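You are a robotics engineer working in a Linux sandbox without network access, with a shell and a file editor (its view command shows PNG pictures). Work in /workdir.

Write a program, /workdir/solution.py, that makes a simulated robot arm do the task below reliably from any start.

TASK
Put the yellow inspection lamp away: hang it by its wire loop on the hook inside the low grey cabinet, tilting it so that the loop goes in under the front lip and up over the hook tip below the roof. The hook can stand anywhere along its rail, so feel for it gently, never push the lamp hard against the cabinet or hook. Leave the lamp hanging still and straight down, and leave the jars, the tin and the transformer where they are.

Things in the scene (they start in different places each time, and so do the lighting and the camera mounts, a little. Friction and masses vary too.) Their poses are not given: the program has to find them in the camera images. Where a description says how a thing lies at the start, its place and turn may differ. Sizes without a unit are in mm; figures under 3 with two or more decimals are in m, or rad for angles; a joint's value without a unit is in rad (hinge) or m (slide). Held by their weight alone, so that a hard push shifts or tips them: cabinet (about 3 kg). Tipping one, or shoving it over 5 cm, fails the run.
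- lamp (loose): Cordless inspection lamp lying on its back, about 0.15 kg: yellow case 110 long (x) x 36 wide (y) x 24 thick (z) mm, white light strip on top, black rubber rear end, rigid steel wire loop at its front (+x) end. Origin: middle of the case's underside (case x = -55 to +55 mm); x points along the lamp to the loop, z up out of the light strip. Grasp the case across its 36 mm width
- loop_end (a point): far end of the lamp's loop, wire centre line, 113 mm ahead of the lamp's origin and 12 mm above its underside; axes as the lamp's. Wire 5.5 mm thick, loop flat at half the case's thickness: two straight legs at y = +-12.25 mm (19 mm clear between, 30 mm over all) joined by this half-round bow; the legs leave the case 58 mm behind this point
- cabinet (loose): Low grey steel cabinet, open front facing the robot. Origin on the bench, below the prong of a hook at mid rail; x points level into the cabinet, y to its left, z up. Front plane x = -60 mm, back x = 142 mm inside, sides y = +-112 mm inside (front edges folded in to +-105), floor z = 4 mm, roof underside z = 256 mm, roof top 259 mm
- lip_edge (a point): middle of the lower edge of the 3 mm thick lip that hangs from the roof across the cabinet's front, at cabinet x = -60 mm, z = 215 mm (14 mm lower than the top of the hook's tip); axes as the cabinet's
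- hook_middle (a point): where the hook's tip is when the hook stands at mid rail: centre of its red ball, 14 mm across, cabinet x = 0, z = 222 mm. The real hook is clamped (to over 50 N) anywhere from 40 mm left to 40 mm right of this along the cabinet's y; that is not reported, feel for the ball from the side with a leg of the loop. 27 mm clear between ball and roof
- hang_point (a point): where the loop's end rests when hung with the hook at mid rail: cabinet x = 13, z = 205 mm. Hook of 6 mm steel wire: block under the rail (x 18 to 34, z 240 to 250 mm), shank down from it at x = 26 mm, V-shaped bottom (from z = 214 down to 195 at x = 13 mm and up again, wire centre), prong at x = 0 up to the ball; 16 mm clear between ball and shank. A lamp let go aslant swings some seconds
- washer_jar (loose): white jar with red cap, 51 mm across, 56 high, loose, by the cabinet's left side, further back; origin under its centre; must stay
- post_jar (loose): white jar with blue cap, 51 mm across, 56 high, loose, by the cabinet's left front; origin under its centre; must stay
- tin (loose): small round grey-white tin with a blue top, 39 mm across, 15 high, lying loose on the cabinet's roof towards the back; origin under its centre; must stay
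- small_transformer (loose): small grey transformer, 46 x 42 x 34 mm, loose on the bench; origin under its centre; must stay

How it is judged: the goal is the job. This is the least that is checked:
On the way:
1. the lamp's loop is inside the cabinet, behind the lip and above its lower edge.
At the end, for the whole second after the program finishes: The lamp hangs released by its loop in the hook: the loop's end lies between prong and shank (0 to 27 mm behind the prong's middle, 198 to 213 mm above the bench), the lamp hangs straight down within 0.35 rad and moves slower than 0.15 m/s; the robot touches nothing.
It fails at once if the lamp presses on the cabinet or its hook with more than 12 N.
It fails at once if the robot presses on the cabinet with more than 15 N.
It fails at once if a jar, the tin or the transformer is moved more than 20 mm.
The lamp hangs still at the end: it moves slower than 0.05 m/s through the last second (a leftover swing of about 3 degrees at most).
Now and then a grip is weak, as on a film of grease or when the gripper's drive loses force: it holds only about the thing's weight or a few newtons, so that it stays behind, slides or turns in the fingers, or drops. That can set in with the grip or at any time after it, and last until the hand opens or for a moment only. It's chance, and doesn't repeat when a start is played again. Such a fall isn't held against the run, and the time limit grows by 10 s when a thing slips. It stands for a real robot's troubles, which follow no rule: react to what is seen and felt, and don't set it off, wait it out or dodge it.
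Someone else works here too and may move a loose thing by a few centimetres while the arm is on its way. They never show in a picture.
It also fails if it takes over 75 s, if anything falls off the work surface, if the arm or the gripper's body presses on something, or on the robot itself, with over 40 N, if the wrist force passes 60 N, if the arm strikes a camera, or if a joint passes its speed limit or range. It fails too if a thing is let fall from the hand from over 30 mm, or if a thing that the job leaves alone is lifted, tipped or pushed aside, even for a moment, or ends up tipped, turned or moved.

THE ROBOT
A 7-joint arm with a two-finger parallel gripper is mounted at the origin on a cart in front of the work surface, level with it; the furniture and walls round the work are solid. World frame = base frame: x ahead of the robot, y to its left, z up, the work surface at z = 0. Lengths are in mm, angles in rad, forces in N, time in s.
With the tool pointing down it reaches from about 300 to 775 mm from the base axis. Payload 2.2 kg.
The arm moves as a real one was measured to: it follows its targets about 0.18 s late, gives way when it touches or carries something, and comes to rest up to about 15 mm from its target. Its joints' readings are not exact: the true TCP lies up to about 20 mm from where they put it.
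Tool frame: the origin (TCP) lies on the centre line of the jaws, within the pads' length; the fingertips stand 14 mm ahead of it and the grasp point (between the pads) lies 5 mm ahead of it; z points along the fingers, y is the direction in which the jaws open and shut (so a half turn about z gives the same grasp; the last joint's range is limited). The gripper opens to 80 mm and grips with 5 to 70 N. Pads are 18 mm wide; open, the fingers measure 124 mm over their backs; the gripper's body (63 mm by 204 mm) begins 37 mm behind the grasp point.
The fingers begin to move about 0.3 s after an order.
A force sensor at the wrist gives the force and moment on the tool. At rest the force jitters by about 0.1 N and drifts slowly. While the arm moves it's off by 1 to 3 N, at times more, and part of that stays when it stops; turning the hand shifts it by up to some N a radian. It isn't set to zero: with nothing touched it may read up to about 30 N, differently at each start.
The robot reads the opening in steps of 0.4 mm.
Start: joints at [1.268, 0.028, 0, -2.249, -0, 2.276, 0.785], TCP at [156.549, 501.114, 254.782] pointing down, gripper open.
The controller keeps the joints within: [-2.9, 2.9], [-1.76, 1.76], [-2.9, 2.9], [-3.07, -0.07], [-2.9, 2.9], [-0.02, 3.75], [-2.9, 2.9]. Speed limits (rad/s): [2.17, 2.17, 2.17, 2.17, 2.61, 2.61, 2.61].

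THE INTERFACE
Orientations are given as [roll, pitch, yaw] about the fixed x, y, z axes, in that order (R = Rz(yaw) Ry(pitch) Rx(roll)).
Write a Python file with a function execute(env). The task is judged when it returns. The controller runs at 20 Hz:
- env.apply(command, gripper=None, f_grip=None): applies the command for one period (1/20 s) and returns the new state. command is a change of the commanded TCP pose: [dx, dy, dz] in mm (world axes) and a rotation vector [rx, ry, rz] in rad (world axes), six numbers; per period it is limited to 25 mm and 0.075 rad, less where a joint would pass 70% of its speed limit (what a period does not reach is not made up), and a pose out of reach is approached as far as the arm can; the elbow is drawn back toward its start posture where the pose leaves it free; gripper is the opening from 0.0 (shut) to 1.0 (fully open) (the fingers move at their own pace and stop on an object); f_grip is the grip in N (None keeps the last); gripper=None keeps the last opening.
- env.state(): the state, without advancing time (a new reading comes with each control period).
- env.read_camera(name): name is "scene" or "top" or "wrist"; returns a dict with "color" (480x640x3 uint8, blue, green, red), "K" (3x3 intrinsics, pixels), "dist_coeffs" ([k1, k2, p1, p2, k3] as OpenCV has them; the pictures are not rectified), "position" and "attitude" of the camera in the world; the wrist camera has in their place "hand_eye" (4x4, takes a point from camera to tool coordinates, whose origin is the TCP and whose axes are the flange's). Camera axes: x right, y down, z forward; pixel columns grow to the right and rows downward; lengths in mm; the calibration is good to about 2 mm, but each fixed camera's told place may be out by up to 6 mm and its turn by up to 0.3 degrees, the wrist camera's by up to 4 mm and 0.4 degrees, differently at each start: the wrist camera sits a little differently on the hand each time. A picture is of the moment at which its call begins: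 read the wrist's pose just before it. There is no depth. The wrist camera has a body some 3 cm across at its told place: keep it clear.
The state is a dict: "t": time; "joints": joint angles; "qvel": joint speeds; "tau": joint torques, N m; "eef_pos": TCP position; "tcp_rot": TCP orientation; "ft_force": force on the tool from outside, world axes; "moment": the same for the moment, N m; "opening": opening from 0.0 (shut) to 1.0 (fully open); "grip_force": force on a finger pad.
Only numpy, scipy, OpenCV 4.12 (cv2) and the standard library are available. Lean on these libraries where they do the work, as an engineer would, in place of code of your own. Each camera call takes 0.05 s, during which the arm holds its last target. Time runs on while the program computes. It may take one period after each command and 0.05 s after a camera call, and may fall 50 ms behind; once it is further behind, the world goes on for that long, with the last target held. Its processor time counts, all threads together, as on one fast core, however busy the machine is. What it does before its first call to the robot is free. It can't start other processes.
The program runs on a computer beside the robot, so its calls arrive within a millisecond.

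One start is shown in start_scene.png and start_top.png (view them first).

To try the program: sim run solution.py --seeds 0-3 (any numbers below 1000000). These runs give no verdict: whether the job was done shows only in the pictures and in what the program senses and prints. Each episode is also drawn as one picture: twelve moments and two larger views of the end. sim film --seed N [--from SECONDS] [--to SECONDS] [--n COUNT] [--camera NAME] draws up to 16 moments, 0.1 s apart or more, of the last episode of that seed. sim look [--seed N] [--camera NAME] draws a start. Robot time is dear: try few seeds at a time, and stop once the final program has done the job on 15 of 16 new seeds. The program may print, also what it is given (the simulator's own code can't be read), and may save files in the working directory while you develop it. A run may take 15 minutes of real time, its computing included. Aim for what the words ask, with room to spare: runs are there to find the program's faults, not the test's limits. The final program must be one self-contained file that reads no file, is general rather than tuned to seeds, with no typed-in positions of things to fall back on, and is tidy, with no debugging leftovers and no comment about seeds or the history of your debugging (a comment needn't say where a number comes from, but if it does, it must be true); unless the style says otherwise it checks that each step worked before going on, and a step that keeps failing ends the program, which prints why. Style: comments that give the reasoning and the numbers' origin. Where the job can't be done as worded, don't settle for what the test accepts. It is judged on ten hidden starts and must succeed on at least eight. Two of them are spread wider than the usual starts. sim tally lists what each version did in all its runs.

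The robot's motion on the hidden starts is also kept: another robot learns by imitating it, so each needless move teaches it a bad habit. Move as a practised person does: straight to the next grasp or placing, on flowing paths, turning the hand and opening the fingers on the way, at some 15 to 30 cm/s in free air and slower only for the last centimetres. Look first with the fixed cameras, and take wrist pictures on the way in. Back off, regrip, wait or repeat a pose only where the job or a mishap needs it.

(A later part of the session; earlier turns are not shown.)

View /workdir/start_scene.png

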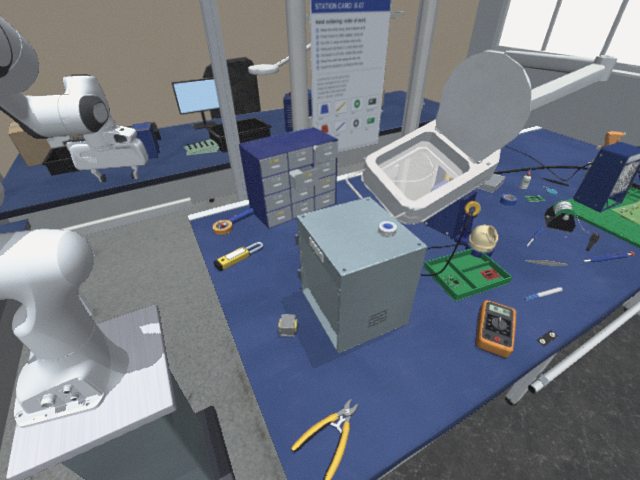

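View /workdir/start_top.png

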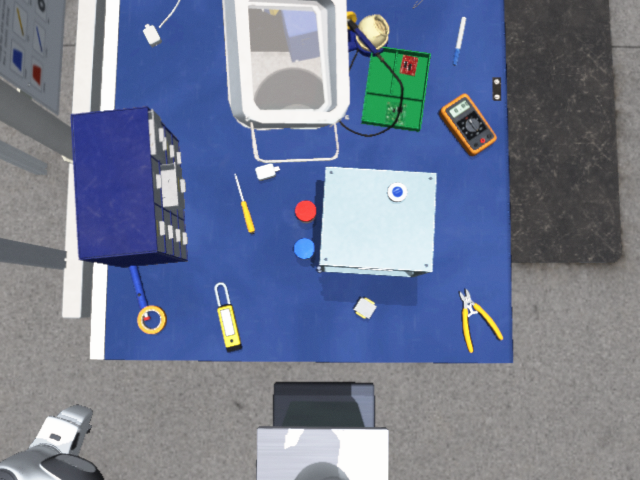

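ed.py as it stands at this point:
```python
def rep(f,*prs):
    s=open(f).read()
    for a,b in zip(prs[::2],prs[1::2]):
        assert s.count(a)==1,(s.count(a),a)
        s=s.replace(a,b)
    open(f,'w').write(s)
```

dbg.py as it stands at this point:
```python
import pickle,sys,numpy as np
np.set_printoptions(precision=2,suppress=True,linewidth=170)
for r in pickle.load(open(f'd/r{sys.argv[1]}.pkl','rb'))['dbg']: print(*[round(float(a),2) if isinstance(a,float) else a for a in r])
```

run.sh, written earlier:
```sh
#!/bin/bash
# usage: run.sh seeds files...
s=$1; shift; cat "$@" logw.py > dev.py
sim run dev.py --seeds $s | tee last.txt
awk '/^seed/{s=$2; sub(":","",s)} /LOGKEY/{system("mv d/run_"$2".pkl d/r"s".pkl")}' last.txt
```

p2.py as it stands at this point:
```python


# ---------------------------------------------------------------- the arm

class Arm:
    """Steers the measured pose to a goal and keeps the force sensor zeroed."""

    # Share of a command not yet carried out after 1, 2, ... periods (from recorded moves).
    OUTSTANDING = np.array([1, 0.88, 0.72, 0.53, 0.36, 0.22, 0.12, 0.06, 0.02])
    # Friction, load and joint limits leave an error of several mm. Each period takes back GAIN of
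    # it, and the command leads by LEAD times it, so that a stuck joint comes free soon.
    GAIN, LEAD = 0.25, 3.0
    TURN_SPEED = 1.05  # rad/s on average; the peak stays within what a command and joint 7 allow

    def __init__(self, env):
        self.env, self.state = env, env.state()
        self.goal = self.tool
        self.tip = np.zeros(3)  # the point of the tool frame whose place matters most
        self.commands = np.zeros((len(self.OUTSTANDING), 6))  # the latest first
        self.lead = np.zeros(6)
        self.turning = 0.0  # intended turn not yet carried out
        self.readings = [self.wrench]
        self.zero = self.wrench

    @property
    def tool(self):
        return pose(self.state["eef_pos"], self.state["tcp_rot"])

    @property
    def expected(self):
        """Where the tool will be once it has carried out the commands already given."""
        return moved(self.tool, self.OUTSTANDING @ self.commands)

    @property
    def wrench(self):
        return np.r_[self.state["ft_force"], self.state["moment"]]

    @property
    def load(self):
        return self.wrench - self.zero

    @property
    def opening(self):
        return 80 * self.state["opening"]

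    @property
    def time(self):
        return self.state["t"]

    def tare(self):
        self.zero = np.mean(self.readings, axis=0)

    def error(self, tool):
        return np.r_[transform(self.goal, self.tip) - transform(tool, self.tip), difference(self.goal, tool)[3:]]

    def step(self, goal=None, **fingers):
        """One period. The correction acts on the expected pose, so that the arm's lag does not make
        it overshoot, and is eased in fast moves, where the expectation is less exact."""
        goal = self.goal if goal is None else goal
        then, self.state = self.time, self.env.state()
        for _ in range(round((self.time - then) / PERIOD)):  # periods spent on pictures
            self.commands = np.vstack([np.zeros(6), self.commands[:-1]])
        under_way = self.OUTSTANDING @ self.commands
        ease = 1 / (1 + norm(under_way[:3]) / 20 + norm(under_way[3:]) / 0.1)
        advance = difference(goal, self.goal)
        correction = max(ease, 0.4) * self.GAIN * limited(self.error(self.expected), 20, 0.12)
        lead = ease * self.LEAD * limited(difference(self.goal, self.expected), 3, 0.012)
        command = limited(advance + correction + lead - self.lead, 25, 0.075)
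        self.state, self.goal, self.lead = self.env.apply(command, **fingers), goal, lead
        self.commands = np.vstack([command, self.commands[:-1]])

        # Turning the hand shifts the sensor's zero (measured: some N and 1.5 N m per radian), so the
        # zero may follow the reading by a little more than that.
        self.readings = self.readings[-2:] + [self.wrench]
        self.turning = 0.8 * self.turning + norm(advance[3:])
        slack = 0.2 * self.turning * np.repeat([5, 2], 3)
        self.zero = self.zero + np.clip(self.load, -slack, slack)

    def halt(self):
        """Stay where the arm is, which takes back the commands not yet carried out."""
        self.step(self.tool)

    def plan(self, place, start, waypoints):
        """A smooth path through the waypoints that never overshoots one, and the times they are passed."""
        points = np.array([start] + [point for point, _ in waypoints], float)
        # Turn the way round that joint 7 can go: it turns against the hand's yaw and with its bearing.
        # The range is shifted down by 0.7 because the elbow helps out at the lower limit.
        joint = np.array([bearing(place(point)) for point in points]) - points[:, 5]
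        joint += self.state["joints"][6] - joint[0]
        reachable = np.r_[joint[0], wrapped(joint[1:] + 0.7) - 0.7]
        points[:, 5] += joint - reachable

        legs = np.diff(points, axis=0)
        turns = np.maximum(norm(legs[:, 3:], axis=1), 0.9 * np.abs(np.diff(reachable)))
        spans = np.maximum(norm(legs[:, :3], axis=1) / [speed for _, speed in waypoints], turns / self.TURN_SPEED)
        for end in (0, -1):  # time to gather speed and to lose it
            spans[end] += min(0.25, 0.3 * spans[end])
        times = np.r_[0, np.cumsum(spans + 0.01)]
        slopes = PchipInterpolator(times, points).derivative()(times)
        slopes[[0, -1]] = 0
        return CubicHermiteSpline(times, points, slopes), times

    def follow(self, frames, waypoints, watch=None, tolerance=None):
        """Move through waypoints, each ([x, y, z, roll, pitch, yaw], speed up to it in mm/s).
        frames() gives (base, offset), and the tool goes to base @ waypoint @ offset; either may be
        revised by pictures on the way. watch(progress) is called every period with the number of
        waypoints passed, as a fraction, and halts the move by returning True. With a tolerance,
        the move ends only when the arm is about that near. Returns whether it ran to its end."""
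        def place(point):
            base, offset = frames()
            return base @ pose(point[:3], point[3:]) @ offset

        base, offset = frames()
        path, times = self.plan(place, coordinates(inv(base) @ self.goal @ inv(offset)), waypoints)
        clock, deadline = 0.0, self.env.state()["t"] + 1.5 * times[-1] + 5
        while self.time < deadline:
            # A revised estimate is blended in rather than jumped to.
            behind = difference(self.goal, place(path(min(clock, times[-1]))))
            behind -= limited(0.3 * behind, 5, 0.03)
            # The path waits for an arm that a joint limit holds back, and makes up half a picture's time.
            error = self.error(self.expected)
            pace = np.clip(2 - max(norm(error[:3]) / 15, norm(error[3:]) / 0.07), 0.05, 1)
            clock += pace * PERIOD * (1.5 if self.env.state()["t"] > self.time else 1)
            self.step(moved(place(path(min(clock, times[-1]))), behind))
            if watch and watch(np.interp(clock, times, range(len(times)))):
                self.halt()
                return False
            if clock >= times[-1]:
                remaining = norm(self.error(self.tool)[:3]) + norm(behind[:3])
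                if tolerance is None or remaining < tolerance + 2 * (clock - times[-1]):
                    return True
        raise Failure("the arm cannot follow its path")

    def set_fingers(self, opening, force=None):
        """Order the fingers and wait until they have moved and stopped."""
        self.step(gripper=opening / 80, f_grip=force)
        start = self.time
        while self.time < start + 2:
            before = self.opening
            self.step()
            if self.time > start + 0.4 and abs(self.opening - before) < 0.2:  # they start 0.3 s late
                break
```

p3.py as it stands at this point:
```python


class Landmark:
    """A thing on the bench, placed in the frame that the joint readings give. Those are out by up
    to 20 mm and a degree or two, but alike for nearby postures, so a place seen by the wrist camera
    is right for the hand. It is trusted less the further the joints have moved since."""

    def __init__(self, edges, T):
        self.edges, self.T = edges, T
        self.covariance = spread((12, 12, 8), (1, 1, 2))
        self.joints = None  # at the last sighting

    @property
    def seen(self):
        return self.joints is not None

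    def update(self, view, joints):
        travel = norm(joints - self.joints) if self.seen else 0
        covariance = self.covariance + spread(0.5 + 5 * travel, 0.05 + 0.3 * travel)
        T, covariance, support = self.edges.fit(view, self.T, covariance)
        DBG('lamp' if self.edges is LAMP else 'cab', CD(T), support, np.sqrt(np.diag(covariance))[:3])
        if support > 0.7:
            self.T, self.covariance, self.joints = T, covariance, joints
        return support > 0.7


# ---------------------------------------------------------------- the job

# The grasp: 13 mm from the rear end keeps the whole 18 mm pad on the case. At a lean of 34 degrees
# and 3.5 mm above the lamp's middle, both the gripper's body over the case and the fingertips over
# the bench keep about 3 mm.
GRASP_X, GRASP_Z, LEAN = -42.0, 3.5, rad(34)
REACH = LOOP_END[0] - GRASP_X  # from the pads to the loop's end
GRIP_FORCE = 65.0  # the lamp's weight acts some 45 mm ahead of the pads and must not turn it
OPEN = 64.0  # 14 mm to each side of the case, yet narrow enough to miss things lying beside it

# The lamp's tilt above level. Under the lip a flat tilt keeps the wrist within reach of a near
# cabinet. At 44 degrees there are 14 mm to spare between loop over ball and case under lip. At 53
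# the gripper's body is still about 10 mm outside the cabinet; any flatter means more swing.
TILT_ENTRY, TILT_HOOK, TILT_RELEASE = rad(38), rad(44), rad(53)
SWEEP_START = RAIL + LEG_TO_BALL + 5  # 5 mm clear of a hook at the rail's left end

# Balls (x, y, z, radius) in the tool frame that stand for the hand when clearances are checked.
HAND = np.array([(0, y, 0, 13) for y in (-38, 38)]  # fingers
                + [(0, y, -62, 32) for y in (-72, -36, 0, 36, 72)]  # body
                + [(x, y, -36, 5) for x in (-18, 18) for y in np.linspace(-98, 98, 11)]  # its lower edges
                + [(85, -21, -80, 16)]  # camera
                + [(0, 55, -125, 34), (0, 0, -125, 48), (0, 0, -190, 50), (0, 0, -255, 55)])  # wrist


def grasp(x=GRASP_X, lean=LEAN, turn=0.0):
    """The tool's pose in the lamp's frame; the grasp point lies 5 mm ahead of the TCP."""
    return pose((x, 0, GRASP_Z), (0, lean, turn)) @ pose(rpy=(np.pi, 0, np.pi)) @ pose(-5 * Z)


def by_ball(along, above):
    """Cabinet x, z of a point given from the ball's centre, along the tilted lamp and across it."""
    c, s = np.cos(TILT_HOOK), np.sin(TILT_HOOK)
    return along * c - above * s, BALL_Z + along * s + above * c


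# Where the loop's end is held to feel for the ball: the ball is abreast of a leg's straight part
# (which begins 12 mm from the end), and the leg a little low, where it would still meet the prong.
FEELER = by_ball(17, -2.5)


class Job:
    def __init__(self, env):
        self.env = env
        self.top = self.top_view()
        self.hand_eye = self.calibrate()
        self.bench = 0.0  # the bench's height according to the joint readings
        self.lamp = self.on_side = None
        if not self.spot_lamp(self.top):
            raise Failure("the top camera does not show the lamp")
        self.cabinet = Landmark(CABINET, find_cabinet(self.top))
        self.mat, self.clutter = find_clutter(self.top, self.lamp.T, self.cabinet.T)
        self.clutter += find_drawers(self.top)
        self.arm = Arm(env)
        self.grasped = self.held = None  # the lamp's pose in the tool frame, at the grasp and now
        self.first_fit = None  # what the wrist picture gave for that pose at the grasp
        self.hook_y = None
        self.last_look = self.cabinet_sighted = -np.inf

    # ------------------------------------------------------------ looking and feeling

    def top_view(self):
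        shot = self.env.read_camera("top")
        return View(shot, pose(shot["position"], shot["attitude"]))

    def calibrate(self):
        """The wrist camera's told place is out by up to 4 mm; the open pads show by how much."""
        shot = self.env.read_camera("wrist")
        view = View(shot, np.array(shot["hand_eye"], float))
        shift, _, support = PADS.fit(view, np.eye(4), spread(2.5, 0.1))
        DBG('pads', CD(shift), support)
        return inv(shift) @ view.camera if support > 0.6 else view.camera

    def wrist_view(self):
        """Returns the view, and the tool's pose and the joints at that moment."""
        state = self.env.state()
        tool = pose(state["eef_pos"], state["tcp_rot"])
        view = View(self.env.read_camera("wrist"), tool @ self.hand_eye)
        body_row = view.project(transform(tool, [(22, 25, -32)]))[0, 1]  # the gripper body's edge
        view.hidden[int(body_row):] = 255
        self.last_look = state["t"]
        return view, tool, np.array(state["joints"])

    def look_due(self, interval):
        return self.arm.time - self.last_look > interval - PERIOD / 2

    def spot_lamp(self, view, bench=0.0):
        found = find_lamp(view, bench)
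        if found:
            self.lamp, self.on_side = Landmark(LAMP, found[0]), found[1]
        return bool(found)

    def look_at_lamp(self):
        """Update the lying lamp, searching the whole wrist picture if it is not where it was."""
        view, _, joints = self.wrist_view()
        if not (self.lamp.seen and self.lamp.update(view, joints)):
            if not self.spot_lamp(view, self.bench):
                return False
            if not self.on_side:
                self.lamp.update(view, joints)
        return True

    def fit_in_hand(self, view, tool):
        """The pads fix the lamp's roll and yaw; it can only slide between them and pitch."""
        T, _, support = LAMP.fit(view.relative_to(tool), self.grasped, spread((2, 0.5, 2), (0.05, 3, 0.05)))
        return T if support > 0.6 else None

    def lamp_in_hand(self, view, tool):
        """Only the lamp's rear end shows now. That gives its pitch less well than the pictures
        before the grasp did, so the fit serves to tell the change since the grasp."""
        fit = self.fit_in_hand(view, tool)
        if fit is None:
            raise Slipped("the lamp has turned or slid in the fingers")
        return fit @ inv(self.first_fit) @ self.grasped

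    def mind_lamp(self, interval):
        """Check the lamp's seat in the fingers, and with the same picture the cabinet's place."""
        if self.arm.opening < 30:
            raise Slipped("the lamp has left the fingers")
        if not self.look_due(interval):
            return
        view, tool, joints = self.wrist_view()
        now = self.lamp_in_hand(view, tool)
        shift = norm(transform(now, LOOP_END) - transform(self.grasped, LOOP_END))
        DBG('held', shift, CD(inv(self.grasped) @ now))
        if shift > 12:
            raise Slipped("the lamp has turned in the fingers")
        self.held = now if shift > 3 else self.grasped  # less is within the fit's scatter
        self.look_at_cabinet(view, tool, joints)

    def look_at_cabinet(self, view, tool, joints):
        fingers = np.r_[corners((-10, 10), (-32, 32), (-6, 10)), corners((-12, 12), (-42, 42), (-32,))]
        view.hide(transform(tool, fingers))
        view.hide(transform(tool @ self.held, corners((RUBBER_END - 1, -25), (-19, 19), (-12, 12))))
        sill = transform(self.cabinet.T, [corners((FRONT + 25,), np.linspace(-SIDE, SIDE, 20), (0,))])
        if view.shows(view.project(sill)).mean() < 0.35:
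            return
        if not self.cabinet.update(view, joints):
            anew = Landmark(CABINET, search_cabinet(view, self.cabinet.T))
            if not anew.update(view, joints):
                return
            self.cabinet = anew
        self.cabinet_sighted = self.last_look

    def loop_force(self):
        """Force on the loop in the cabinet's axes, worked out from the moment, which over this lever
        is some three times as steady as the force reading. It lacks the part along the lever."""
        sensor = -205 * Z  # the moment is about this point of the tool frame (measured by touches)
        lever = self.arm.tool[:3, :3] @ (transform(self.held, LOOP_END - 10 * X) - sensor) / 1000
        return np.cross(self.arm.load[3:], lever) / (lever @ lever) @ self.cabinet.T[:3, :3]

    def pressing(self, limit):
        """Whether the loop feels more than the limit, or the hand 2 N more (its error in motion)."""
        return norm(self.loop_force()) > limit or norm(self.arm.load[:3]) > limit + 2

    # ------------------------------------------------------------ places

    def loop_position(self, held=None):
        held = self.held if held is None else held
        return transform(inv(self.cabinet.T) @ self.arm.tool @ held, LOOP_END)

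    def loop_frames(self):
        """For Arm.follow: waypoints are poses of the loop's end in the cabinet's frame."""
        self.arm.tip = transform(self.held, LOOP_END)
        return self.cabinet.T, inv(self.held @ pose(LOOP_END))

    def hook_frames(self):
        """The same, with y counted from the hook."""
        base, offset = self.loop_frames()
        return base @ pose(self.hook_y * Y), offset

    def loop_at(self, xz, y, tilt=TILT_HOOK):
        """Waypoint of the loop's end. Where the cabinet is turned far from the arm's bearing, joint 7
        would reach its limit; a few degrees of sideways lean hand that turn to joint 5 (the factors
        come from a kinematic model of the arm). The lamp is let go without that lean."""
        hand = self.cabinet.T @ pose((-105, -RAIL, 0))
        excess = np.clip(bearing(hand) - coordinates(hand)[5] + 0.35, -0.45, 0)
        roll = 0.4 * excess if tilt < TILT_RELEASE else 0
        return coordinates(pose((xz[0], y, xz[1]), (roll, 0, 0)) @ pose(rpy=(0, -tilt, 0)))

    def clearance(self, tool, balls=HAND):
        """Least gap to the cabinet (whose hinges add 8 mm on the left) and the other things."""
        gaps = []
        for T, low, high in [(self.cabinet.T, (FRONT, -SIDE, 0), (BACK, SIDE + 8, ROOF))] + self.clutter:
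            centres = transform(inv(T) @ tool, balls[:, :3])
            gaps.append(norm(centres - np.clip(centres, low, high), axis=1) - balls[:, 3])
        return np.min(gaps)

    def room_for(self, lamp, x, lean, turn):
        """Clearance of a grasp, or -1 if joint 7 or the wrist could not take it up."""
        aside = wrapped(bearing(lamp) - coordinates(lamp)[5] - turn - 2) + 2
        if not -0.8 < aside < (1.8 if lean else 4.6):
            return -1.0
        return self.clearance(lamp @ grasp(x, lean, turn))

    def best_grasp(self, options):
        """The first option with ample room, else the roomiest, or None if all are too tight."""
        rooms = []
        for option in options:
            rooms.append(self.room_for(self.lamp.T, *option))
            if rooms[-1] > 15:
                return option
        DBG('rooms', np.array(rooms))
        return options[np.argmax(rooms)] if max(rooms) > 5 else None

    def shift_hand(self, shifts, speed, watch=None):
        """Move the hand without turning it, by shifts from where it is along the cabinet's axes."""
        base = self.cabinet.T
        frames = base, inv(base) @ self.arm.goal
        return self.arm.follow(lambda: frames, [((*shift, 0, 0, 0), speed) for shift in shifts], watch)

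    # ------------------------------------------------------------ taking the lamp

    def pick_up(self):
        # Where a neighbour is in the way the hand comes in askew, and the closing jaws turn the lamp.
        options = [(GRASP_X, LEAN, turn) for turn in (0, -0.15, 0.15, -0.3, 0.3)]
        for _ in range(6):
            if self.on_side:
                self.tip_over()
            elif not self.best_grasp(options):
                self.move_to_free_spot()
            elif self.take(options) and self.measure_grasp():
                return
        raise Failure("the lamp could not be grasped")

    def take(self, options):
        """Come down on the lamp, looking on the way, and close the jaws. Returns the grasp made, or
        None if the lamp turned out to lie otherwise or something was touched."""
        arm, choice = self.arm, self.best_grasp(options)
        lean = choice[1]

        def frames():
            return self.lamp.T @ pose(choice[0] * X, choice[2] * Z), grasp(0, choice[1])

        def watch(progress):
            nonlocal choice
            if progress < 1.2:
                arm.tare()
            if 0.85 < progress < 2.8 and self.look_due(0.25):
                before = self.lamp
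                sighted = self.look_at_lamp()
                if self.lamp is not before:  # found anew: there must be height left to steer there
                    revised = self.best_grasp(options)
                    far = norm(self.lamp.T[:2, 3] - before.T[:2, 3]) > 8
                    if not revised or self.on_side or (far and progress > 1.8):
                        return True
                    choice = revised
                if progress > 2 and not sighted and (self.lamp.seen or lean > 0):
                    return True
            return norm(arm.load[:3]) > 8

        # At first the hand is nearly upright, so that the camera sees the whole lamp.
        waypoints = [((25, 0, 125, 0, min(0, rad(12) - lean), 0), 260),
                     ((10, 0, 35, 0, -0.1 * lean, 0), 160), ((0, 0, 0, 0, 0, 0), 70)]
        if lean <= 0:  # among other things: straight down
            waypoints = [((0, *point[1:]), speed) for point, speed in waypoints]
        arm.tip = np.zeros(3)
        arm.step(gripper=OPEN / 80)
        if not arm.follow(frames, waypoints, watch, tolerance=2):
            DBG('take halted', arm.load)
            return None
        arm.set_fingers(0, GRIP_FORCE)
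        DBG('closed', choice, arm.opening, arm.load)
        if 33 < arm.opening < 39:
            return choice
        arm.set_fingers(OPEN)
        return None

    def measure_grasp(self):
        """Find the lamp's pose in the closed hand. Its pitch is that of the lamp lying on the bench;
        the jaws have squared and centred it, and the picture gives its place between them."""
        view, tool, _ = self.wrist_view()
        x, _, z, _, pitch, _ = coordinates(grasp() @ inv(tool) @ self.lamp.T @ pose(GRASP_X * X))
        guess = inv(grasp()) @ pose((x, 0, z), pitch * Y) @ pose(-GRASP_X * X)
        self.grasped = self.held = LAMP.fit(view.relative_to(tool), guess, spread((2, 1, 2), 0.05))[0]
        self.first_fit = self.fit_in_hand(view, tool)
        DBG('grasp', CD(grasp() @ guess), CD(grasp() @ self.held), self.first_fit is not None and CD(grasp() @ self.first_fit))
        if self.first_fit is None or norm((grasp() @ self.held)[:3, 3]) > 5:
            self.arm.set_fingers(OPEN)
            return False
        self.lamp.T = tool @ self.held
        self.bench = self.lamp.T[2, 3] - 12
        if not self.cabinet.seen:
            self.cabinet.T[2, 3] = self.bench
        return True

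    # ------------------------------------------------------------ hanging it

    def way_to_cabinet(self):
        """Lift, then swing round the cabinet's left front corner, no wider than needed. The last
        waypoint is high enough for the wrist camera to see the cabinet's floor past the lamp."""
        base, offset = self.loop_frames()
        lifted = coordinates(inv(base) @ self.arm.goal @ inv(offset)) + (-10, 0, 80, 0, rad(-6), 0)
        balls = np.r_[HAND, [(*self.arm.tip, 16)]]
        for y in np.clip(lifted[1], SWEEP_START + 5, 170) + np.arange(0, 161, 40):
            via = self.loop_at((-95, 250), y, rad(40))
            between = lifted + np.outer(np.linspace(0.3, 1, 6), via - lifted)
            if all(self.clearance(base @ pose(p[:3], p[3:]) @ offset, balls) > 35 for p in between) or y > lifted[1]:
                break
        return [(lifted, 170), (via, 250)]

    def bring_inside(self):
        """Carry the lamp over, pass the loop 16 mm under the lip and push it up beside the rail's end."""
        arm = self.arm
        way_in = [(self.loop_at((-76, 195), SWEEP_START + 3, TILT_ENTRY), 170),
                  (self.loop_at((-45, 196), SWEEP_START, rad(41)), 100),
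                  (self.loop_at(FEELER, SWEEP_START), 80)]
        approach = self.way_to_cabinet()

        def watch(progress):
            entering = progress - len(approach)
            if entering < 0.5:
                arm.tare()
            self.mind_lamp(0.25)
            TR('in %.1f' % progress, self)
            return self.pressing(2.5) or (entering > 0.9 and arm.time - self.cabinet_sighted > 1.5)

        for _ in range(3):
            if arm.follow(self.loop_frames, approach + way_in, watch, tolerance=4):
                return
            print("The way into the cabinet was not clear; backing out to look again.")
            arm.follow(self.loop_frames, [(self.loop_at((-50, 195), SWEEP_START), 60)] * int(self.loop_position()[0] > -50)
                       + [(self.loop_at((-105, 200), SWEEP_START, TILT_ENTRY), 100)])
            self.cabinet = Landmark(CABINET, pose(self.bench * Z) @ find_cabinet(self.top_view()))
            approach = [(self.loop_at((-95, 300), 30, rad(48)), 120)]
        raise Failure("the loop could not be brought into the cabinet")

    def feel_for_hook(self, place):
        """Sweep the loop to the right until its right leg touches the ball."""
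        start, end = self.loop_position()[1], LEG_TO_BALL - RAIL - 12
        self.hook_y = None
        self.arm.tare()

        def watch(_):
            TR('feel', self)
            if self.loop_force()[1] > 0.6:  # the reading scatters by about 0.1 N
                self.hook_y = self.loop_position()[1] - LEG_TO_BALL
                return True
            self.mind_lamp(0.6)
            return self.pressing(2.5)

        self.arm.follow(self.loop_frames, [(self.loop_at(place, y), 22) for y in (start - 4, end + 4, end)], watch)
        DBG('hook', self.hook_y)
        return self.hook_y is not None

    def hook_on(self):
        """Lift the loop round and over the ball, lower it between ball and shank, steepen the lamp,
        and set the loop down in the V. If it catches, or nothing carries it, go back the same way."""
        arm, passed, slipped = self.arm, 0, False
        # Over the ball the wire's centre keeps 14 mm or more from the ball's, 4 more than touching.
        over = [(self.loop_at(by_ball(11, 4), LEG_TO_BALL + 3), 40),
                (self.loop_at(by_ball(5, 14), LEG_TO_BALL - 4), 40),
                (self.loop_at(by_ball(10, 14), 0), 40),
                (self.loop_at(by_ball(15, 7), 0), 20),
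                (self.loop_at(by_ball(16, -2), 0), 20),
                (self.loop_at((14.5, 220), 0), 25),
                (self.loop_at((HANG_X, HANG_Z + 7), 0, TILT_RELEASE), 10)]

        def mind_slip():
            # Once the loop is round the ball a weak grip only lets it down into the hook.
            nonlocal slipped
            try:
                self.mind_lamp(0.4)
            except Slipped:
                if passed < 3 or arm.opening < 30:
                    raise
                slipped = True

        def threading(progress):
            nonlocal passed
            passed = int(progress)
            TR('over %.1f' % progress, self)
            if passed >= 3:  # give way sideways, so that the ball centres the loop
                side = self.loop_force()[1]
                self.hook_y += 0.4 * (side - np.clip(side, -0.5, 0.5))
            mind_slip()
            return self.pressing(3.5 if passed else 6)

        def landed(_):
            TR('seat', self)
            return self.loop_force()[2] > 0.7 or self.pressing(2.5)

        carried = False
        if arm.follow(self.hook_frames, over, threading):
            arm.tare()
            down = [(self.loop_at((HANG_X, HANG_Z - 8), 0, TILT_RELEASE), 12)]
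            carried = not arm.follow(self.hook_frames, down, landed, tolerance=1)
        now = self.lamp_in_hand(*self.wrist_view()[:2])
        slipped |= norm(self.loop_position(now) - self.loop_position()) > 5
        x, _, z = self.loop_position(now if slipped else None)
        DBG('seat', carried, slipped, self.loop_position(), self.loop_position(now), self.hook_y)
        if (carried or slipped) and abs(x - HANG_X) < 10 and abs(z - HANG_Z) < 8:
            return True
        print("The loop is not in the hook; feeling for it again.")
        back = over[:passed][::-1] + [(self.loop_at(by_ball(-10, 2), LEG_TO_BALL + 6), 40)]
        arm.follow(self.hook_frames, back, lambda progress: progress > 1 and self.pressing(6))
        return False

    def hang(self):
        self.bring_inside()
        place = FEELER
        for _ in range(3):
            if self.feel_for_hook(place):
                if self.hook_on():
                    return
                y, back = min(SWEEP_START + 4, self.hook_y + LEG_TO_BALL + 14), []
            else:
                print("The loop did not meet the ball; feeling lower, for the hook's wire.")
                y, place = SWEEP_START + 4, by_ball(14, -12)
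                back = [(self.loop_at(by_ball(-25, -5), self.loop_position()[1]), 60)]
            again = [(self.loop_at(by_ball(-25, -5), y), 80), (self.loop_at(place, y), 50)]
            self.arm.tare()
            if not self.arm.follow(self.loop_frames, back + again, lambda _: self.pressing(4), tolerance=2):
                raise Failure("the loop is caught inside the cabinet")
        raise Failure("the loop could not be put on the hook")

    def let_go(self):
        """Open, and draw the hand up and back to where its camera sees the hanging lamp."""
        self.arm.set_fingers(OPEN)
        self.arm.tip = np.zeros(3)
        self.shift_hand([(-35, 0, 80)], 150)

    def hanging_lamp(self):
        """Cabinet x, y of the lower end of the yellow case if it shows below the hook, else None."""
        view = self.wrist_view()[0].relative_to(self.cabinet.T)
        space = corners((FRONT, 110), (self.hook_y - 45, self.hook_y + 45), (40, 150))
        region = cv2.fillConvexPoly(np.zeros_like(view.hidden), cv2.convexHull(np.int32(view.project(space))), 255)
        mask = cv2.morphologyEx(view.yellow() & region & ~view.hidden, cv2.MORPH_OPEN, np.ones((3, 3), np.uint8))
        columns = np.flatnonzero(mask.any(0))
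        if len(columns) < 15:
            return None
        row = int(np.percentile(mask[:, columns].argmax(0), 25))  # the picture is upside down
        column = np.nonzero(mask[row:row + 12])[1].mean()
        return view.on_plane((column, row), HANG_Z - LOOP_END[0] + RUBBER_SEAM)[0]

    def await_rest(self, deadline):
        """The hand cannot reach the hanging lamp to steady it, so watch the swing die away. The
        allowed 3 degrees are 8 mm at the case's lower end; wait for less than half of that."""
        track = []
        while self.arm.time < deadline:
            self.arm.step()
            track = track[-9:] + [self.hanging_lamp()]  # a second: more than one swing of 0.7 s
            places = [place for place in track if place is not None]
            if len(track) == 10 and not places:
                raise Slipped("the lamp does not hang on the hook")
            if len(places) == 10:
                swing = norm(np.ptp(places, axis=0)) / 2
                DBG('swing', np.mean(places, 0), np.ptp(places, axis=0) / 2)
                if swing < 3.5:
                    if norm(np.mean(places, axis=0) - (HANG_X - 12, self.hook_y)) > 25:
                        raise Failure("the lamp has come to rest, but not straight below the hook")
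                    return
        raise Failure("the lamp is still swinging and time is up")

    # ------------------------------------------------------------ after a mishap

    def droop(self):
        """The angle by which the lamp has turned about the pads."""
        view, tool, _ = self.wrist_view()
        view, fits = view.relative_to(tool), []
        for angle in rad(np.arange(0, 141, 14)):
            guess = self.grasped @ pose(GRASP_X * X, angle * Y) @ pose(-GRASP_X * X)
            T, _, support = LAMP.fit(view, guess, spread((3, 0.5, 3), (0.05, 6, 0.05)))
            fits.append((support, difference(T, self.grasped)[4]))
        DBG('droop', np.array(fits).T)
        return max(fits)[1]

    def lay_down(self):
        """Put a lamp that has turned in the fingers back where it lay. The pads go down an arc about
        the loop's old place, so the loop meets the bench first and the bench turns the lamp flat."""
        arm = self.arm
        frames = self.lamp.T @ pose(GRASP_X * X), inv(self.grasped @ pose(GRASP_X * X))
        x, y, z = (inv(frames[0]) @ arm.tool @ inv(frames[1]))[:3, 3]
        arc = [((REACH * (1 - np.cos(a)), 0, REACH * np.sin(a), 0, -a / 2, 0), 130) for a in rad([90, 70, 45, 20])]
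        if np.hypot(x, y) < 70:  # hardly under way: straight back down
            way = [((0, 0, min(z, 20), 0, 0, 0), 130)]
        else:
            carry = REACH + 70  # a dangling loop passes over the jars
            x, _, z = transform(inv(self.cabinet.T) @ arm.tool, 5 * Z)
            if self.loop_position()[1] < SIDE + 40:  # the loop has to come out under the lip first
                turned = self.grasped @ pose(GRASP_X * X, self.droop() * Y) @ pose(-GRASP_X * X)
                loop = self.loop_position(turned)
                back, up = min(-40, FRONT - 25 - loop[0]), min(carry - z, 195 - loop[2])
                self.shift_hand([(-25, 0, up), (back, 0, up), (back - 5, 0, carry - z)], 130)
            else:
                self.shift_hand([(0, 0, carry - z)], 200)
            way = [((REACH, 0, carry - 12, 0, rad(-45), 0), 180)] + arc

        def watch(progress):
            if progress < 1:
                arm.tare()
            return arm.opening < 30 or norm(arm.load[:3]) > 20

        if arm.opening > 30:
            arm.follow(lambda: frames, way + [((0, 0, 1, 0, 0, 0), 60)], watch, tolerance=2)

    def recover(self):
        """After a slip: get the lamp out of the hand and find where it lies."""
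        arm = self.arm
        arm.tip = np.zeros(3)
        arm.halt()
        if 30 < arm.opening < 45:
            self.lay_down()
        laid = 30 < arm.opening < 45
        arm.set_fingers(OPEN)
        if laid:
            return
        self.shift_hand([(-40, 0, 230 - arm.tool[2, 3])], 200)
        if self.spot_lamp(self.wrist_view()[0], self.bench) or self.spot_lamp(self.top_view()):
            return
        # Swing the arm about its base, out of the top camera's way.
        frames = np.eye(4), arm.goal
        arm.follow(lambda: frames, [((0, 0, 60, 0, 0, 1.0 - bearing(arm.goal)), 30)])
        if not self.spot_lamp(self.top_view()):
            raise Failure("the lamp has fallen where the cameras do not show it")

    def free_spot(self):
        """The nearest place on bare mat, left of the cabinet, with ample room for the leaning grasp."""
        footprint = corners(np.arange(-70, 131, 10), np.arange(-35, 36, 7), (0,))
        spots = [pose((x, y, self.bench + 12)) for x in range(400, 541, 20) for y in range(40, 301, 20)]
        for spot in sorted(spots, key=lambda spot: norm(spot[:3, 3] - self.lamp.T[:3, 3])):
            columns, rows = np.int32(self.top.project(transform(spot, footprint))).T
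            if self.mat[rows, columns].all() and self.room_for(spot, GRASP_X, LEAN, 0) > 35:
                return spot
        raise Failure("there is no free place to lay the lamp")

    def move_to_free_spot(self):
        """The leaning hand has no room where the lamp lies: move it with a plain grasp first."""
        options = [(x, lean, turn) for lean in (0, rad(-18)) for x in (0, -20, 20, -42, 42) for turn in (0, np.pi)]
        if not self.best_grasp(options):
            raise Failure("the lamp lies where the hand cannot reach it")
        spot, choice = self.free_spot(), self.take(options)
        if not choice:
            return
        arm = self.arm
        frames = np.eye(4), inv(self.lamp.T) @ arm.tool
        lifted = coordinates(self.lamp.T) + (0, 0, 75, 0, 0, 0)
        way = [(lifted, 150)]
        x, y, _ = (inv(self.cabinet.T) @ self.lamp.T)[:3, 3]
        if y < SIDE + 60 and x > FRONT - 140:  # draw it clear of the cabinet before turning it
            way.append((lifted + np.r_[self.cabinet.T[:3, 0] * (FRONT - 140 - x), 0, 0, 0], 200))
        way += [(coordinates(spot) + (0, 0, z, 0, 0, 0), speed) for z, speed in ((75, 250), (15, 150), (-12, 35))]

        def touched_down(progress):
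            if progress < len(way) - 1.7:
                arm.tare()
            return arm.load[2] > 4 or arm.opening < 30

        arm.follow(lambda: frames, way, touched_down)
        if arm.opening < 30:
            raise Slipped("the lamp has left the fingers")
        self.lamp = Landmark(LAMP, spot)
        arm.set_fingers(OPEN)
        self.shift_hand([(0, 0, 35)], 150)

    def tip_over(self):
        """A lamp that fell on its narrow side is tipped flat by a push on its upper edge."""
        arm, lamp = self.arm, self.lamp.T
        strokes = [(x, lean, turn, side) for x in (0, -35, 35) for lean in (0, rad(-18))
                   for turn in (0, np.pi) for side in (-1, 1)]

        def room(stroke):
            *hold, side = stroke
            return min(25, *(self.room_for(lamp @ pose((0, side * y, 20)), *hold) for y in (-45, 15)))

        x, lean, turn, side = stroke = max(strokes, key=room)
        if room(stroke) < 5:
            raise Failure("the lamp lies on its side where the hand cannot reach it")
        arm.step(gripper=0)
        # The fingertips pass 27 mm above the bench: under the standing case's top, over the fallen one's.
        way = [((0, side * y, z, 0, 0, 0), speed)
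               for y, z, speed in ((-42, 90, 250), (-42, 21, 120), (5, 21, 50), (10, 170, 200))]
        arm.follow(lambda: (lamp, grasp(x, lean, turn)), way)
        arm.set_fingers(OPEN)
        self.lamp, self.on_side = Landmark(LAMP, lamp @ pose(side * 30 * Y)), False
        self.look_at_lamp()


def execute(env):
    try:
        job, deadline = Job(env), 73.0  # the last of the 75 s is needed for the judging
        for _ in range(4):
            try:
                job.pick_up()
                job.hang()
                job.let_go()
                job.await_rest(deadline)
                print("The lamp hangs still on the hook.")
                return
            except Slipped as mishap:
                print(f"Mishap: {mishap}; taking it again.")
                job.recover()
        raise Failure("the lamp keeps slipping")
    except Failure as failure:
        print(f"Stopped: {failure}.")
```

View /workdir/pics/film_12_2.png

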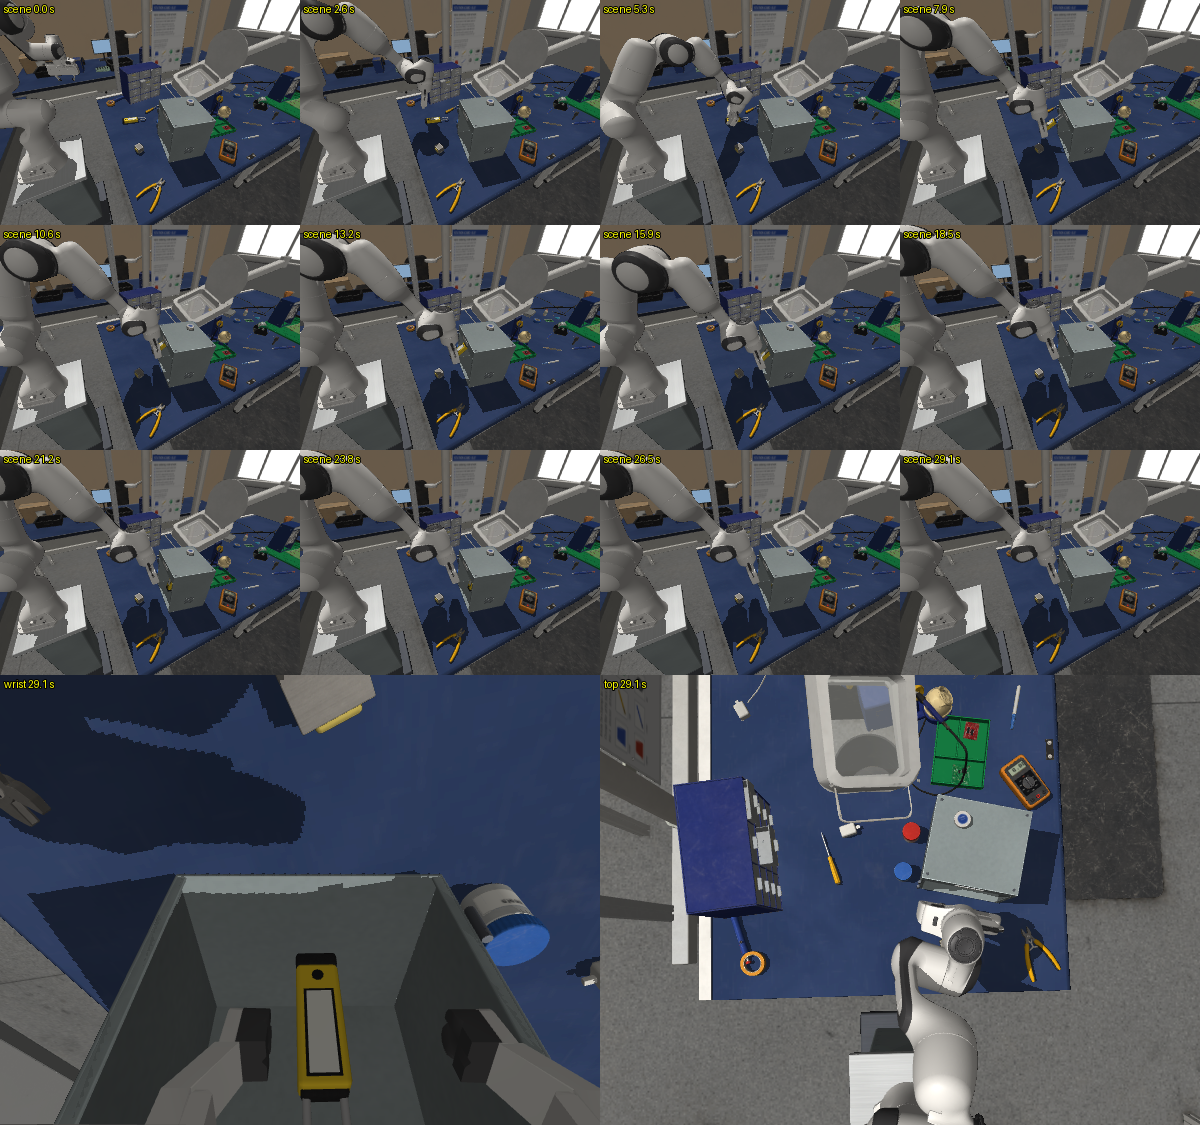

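```bash
cd /workdir; python3 - <<'E'
from ed import rep
rep('p2.py','''        self.state, self.goal, self.lead = self.env.apply(command, **fingers), goal, lead
        self.commands = np.vstack([command, self.commands[:-1]])
''','''        self.commands = np.vstack([command - lead + self.lead, self.commands[:-1]])  # friction uses up the lead
        self.state, self.goal, self.lead = self.env.apply(command, **fingers), goal, lead
''')
rep('p3.py','self.loop_force()[1] > 0.6','self.loop_force()[1] > 0.9','''            return self.loop_force()[2] > 0.7 or self.pressing(2.5)

        carried = False
''','''            support.append(self.loop_force()[2])
            return min(support[-3:]) > 0.6 or self.pressing(3)

        carried, support = False, [0.0]
''','carried = not arm.follow(self.hook_frames, down, landed, tolerance=1)','carried = not arm.follow(self.hook_frames, down, landed, tolerance=1) and support[-1] > 0.6')
E
./run.sh 5 p1.py p2.py p3.py; python3 dbg.py 5 | grep -v 'held\|cab' | awk '(!/TR|swing/||NR%6==0||(/over|seat/&&NR%2==0))' | head -130
```

```text
seed 5: ran (49.21 s, 0.11 s of it while the program computed)
  peaks (forces smoothed over 0.04 s; joint_speed as a share of its limit): {'wrist_N': 3.61, 'joint_speed': 0.66}
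  printed:
    The loop is not in the hook; feeling for it again.
    The lamp hangs still on the hook.
    LOGKEY 463936
seed 5 drawn, picture: /workdir/pics/film_14_5.png
1 run
0.1 pads [ 3.59  0.72  1.68 -0.05  0.    0.05] 0.96
2.5 lamp [537.02 120.24  21.12   0.12  -0.94 -21.03] 0.98 [0.37 0.16 0.73]
2.75 lamp [536.82 119.37  20.88   0.38  -1.01 -21.01] 0.98 [0.25 0.08 0.59]
3.0 lamp [536.54 118.63  20.34   0.55  -0.91 -21.02] 1.0 [0.22 0.09 0.87]
3.25 lamp [536.12 118.32  19.24   0.65  -0.8  -21.01] 1.0 [0.19 0.1  0.83]
3.5 lamp [535.49 118.14  18.53   0.7   -0.71 -20.99] 1.0 [0.13 0.13 0.71]
3.75 lamp [535.23 117.9   18.39   0.78  -0.56 -20.97] 1.0 [0.12 0.14 0.67]
4.8 closed (-42.0, np.float64(0.5934119456780721), 0) 35.39 [-0.45  0.13 -1.31 -0.07 -0.03  0.03]
4.85 grasp [-0.41 -0.    0.4  -0.   -0.27  0.  ] [-1.55  0.32 -0.96  0.   -0.26 -0.  ] [-1.48  0.64 -3.06  0.    0.76 -0.01]
5.0 TR in 0.3 [-10.84 375.88  13.33] [ 0.83 -0.15  0.13] [-3.44 -1.56 11.16]
5.4 TR in 0.8 [ -8.94 379.82  43.17] [-0.39  0.03 -0.08] [-12.34  -4.22  35.6 ]
5.75 TR in 1.2 [-17.17 373.87  98.8 ] [-0.11  0.22 -0.04] [-19.54 -14.05  31.53]
6.15 TR in 1.5 [-39.9  322.78 160.52] [-0.32 -0.65 -0.1 ] [-30.97 -33.47  36.04]
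6.5 TR in 1.8 [-71.99 240.45 217.07] [-0.28  0.32 -0.26] [-23.4  -32.34  24.87]
6.9 TR in 2.2 [-106.    171.84  243.44] [ 0.19 -0.29  0.21] [  6.67 -32.84  -2.79]
7.25 TR in 2.7 [-107.09  119.86  235.61] [-0.14 -0.2  -0.15] [ 17.64 -37.76 -28.51]
7.65 TR in 3.5 [-84.81  75.94 198.81] [ 0.24 -0.22  0.25] [ 21.35 -10.94  -2.81]
8.0 TR in 4.1 [-49.47  72.11 198.88] [-0.01  0.09 -0.02] [15.64 -7.01  0.29]
8.4 TR in 4.5 [-17.47  67.79 205.01] [-0.01  0.09 -0.02] [10.39 -2.64  6.71]
8.75 TR in 4.7 [  1.47  65.71 215.91] [-0.38 -0.17 -0.47] [ 8.09 -0.28  9.65]
9.15 TR in 5.0 [ 12.91  66.78 226.08] [-0.14  0.03 -0.17] [1.28 0.39 5.77]
9.45 TR feel [ 15.99  68.63 229.96] [-0.07  0.5  -0.1 ] [-2.58 -3.81  2.03]
9.8 TR feel [ 14.02  60.55 229.6 ] [-0.05 -0.   -0.07] [-0.38 -2.35  2.52]
10.1 TR feel [ 13.16  51.78 231.07] [-0.09 -0.24 -0.1 ] [0.84 0.27 0.96]
10.45 hook 35.34
10.55 TR over 0.3 [ 14.36  48.66 233.12] [-0.12 -0.23 -0.15] [ 1.64  9.05 -0.66]
10.65 TR over 0.5 [ 14.16  48.32 232.98] [-0.18 -0.77 -0.2 ] [-1.06 10.9  -0.66]
10.8 TR over 0.9 [ 16.95  60.15 232.99] [0.25 0.64 0.31] [-9.96  1.39 -0.67]
10.9 TR over 1.1 [ 15.96  61.65 231.26] [0.23 0.5  0.28] [-12.61   0.23   1.1 ]
11.0 TR over 1.4 [ 11.87  57.97 228.96] [-0.07 -0.01 -0.09] [-12.47   2.41   4.11]
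11.15 TR over 1.8 [  4.42  54.48 230.73] [-0.12  0.01 -0.16] [-9.57  2.21  3.69]
11.25 TR over 2.0 [  0.86  55.09 233.43] [-0.01  0.12 -0.02] [-7.37 -1.43  2.11]
11.35 TR over 2.3 [ -1.76  55.24 235.32] [-0.02  0.67 -0.06] [-4.98 -6.01  1.32]
11.45 TR over 2.5 [ -3.82  51.18 235.61] [0.25 0.32 0.31] [-2.39 -7.32  2.09]
11.6 TR over 2.7 [ -6.93  41.2  235.48] [-0.2  -0.26 -0.24] [ 2.52 -3.64  3.27]
11.7 TR over 2.9 [ -7.33  39.81 236.49] [-0.19 -0.04 -0.24] [ 3.82 -4.87  2.7 ]
11.8 TR over 3.2 [ -5.78  41.57 238.49] [-0.13  0.34 -0.19] [ 3.32 -6.76  0.7 ]
11.95 TR over 3.4 [ -3.41  37.95 241.24] [0.02 0.33 0.01] [ 4.12 -3.14 -2.37]
12.05 TR over 3.7 [ -3.92  33.06 241.81] [-0.18 -0.18 -0.22] [ 7.39  1.27 -3.43]
12.15 TR over 3.9 [ -3.43  33.45 241.49] [-0.25 -0.46 -0.3 ] [ 8.88  0.64 -3.59]
12.25 TR over 4.1 [ -0.44  39.01 240.84] [-0.12  0.26 -0.16] [ 6.88 -4.7  -3.49]
12.4 TR over 4.4 [  4.59  40.02 240.31] [0.17 0.36 0.21] [ 4.04 -5.27 -4.19]
12.5 TR over 4.6 [  5.75  36.66 238.77] [-0.01 -0.03 -0.02] [ 5.01 -2.05 -4.06]
12.6 TR over 4.8 [  6.21  35.16 236.49] [-0.13 -0.21 -0.17] [ 6.07 -0.69 -3.32]
12.75 TR over 5.1 [  9.44  37.37 235.48] [-0.1   0.13 -0.13] [ 3.48 -2.63 -4.38]
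12.85 TR over 5.3 [ 11.75  37.1  235.07] [ 0.1  -0.03  0.13] [ 1.76 -2.15 -6.54]
12.95 TR over 5.5 [ 12.24  36.22 231.71] [ 0.15 -0.07  0.19] [ 1.8  -1.24 -6.11]
13.05 TR over 5.7 [ 11.5   36.49 226.68] [-0.23  0.1  -0.3 ] [ 2.74 -1.6  -3.84]
13.2 TR over 6.0 [ 12.79  36.14 224.82] [-0.17  0.24 -0.23] [ 1.7  -1.14 -4.54]
13.3 TR over 6.1 [ 14.45  35.32 224.76] [0.15 0.02 0.2 ] [ 0.16 -0.1  -5.78]
13.4 TR over 6.2 [ 14.11  35.43 220.87] [-0.06  0.03 -0.08] [ 0.33 -0.17 -3.06]
13.55 TR over 6.3 [ 14.67  35.94 217.14] [-0.01  0.09 -0.02] [-0.56 -0.63 -0.59]
13.65 TR over 6.4 [ 15.85  36.02 217.9 ] [0. 0. 0.] [-1.87 -0.51 -2.44]
13.75 TR over 6.5 [ 16.4   34.84 218.03] [ 0. -0.  0.] [-2.43  0.78 -3.53]
13.85 TR over 6.6 [ 16.8   34.24 216.67] [-0.09 -0.07 -0.13] [-2.96  1.49 -2.99]
14.0 TR over 6.7 [ 17.34  34.82 213.64] [-0.11 -0.06 -0.17] [-3.77  1.13 -0.71]
14.1 TR over 6.8 [ 16.24  33.89 211.45] [-0.26  0.01 -0.42] [-2.8   1.93  0.96]
14.2 TR over 6.9 [ 15.57  33.75 211.41] [-0.25 -0.04 -0.41] [-2.25  1.98  0.67]
14.35 TR over 7.0 [ 15.95  34.52 214.99] [-0.17 -0.02 -0.3 ] [-2.67  1.08 -2.82]
14.45 TR seat [ 15.13  34.08 214.05] [0.01 0.   0.02] [-1.84  1.45 -1.99]
14.55 TR seat [ 13.39  33.36 209.77] [-0.32 -0.04 -0.56] [-0.1   2.02  2.04]
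14.65 TR seat [ 13.41  34.13 209.09] [-0.41  0.08 -0.74] [-0.22  1.27  2.23]
14.75 TR seat [ 14.4   35.72 211.54] [0.05 0.11 0.08] [-1.37 -0.24 -0.93]
14.85 TR seat [ 14.36  35.52 211.68] [-0.01  0.03 -0.01] [-1.28 -0.07 -1.97]
14.95 TR seat [ 13.64  34.13 211.19] [-0.13 -0.25 -0.23] [-0.37  1.2  -2.53]
15.05 TR seat [ 13.29  34.01 210.7 ] [-0.14 -0.02 -0.25] [-0.    1.25 -3.18]
15.15 TR seat [ 13.16  34.25 209.85] [-0.1  -0.   -0.18] [ 0.1   1.   -3.55]
15.25 TR seat [ 12.83  34.43 208.07] [-0.07  0.02 -0.13] [ 0.38  0.79 -3.02]
15.35 TR seat [ 12.53  34.58 206.2 ] [-0.14  0.19 -0.25] [ 0.65  0.62 -2.42]
15.45 TR seat [ 12.42  34.66 205.35] [-0.11  0.01 -0.2 ] [ 0.75  0.53 -2.83]
15.55 TR seat [ 12.26  34.78 204.43] [-0.11  0.02 -0.2 ] [ 0.89  0.38 -3.11]
15.65 TR seat [ 12.    34.96 202.9 ] [-0.07  0.03 -0.13] [ 1.11  0.18 -2.69]
15.75 TR seat [ 11.83  35.26 201.64] [-0.1  -0.03 -0.18] [ 1.22 -0.13 -2.43]
15.85 TR seat [ 11.76  35.4  200.88] [-0.06  0.1  -0.12] [ 1.28 -0.27 -2.52]
15.95 TR seat [ 11.47  35.49 199.43] [-0.16 -0.02 -0.29] [ 1.53 -0.38 -1.73]
16.05 TR seat [ 11.28  35.73 198.33] [-0.13 -0.01 -0.23] [ 1.67 -0.62 -1.07]
16.15 TR seat [ 11.32  35.9  198.32] [-0.12 -0.06 -0.21] [ 1.61 -0.79 -1.26]
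16.25 TR seat [ 11.32  35.91 198.33] [-0.04 -0.04 -0.08] [ 1.61 -0.8  -1.28]
16.35 TR seat [ 11.11  35.99 197.25] [-0.06  0.02 -0.1 ] [ 1.79 -0.88 -0.19]
16.45 TR seat [ 11.07  36.16 196.45] [-0.12  0.05 -0.21] [ 1.79 -1.04  0.61]
16.55 TR seat [ 11.67  36.05 197.18] [-0.06  0.11 -0.1 ] [ 1.23 -0.86 -0.13]
16.6 seat False False [ 11.67  36.05 197.18] [ 11.89  36.09 196.99] 35.37
23.1 TR feel [ 13.97  71.19 232.19] [ 0.1  -0.24  0.14] [-0.07 -0.49 -0.16]
23.45 TR feel [ 13.96  69.35 232.95] [ 0.18 -0.01  0.23] [-0.86 -4.76 -0.92]
23.8 TR feel [ 12.77  61.37 232.72] [-0.1  -0.22 -0.11] [ 0.89 -3.04 -0.71]
24.1 TR feel [ 11.86  54.96 233.31] [-0.21 -0.19 -0.26] [ 1.71 -3.21 -1.2 ]
24.45 TR feel [ 13.87  49.53 233.58] [0.04 0.11 0.04] [-0.36 -4.59 -1.43]
24.75 TR feel [ 13.7   42.82 233.94] [ 0.03 -0.13  0.04] [-0.37 -4.87 -1.81]
25.1 TR feel [ 12.22  32.26 231.17] [-0.28 -0.44 -0.34] [ 1.6  -2.04  0.97]
25.4 TR feel [ 14.16  31.27 231.73] [-0.12  0.21 -0.17] [-1.32 -7.99  0.45]
25.75 TR feel [ 15.33  21.79 234.39] [0.14 0.06 0.18] [-2.12 -6.22 -2.21]
26.05 TR feel [ 13.13   9.92 232.27] [-0.19 -0.5  -0.22] [ 0.6  -1.81 -0.2 ]
26.4 TR feel [ 13.73   7.31 229.71] [-0.11  0.25 -0.14] [-0.67 -6.6   2.53]
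26.7 TR feel [ 14.7   -1.04 233.59] [ 0.01 -0.04  0.02] [-1.41 -5.02 -1.47]
27.05 TR feel [ 13.77 -13.16 233.88] [-0.17  1.09 -0.26] [ 0.25 -0.11 -1.84]
27.1 hook -35.16
27.15 TR over 0.2 [ 14.52 -11.66 234.2 ] [ 0.05 -0.15  0.07] [-1.31 -1.12 -0.41]
27.3 TR over 0.6 [ 15.24  -8.32 231.41] [-0.05  0.19 -0.06] [-5.6  -2.27  1.73]
27.4 TR over 0.9 [ 13.97 -12.26 231.33] [-0.07  2.54 -0.16] [-7.29  3.07  1.07]
27.5 TR over 1.2 [ 13.67 -12.87 231.47] [0.05 1.48 0.02] [-10.38   3.86   0.98]
27.65 TR over 1.5 [ 11.42 -11.49 229.69] [ 0.02 -0.15  0.03] [-13.91   0.65   3.87]
27.75 TR over 1.8 [  7.4  -13.36 228.9 ] [-0.02  0.08 -0.03] [-13.17  -0.19   5.84]
27.85 TR over 2.1 [  2.4  -17.54 230.34] [-0.12 -0.25 -0.15] [-8.61  0.53  5.37]
27.95 TR over 2.3 [ -1.27 -20.4  233.49] [-0.16 -0.17 -0.2 ] [-4.76 -1.53  3.28]
28.1 TR over 2.6 [ -2.76 -22.22 238.08] [-0.    0.02 -0.01] [-2.87 -6.58  0.08]
28.2 TR over 2.8 [ -3.69 -24.33 237.89] [0.01 0.05 0.01] [-1.29 -8.78  1.04]
28.3 TR over 3.0 [ -6.05 -29.09 237.48] [-0.19 -0.09 -0.24] [ 2.47 -6.45  1.77]
28.45 TR over 3.3 [ -7.1  -35.72 239.83] [-0.28 -0.53 -0.34] [ 6.5  -0.28 -0.74]
28.55 TR over 3.5 [ -4.49 -34.63 241.91] [-0.12 -0.37 -0.15] [ 5.72 -1.4  -3.15]
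28.65 TR over 3.7 [ -1.63 -30.99 242.44] [0.14 0.17 0.17] [ 4.51 -4.98 -4.07]
28.75 TR over 3.9 [ -1.29 -31.11 240.27] [-0.07  0.   -0.09] [ 6.15 -5.08 -2.4 ]
28.9 TR over 4.2 [  0.52 -34.5  237.62] [-0.49 -0.39 -0.61] [ 7.1  -1.64 -0.65]
29.0 TR over 4.4 [  4.33 -35.01 239.01] [-0.09 -0.26 -0.12] [ 5.19 -0.98 -3.23]
29.1 TR over 4.6 [  7.27 -33.94 239.77] [ 0.15 -0.19  0.2 ] [ 3.77 -1.96 -5.36]
29.25 TR over 4.9 [  7.29 -33.15 234.67] [-0.09 -0.1  -0.12] [ 5.13 -2.88 -2.08]
29.35 TR over 5.1 [  8.59 -33.46 232.16] [-0.45 -0.16 -0.58] [ 4.41 -2.45 -1.47]
29.45 TR over 5.3 [ 12.16 -35.07 233.64] [ 0.03 -0.14  0.04] [ 1.63 -0.54 -5.65]
29.55 TR over 5.5 [ 13.64 -35.85 233.59] [ 0.06 -0.39  0.09] [ 0.7   0.29 -8.55]
29.7 TR over 5.8 [ 12.88 -34.82 225.19] [-0.19 -0.14 -0.24] [ 1.62 -0.82 -3.37]
29.8 TR over 6.0 [ 13.9  -34.02 223.07] [-0.09 -0.07 -0.11] [ 0.52 -1.42 -3.04]
29.9 TR over 6.1 [ 14.51 -34.82 223.09] [-0.11 -0.04 -0.14] [-0.01 -0.55 -4.31]
30.05 TR over 6.2 [ 14.07 -35.51 221.01] [0.84 0.23 1.07] [ 0.35 -0.1  -3.67]
30.15 TR over 6.3 [ 14.38 -35.19 219.19] [ 0.05 -0.06  0.07] [-0.17 -0.21 -2.92]
30.25 TR over 6.4 [ 15.66 -34.65 217.75] [-0.18 -0.02 -0.24] [-1.71 -0.46 -2.48]
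30.35 TR over 6.5 [ 16.45 -34.16 215.22] [-0.12 -0.01 -0.16] [-2.8  -0.73 -0.84]
30.5 TR over 6.6 [ 16.54 -36.57 213.24] [-0.47 -0.18 -0.67] [-2.8   1.67  0.2 ]
30.6 TR over 6.7 [ 17.05 -38.09 215.47] [-0.17 -0.11 -0.25] [-3.24  3.24 -2.73]
30.7 TR over 6.8 [ 16.69 -38.54 215.34] [-0.08 -0.01 -0.12] [-2.97  3.66 -3.08]
30.85 TR over 6.9 [ 15.86 -36.45 210.52] [-0.22  0.01 -0.37] [-2.35  1.69  1.94]
30.95 TR over 7.0 [ 15.81 -35.36 210.69] [-0.35  0.18 -0.6 ] [-2.64  0.59  1.49]
```

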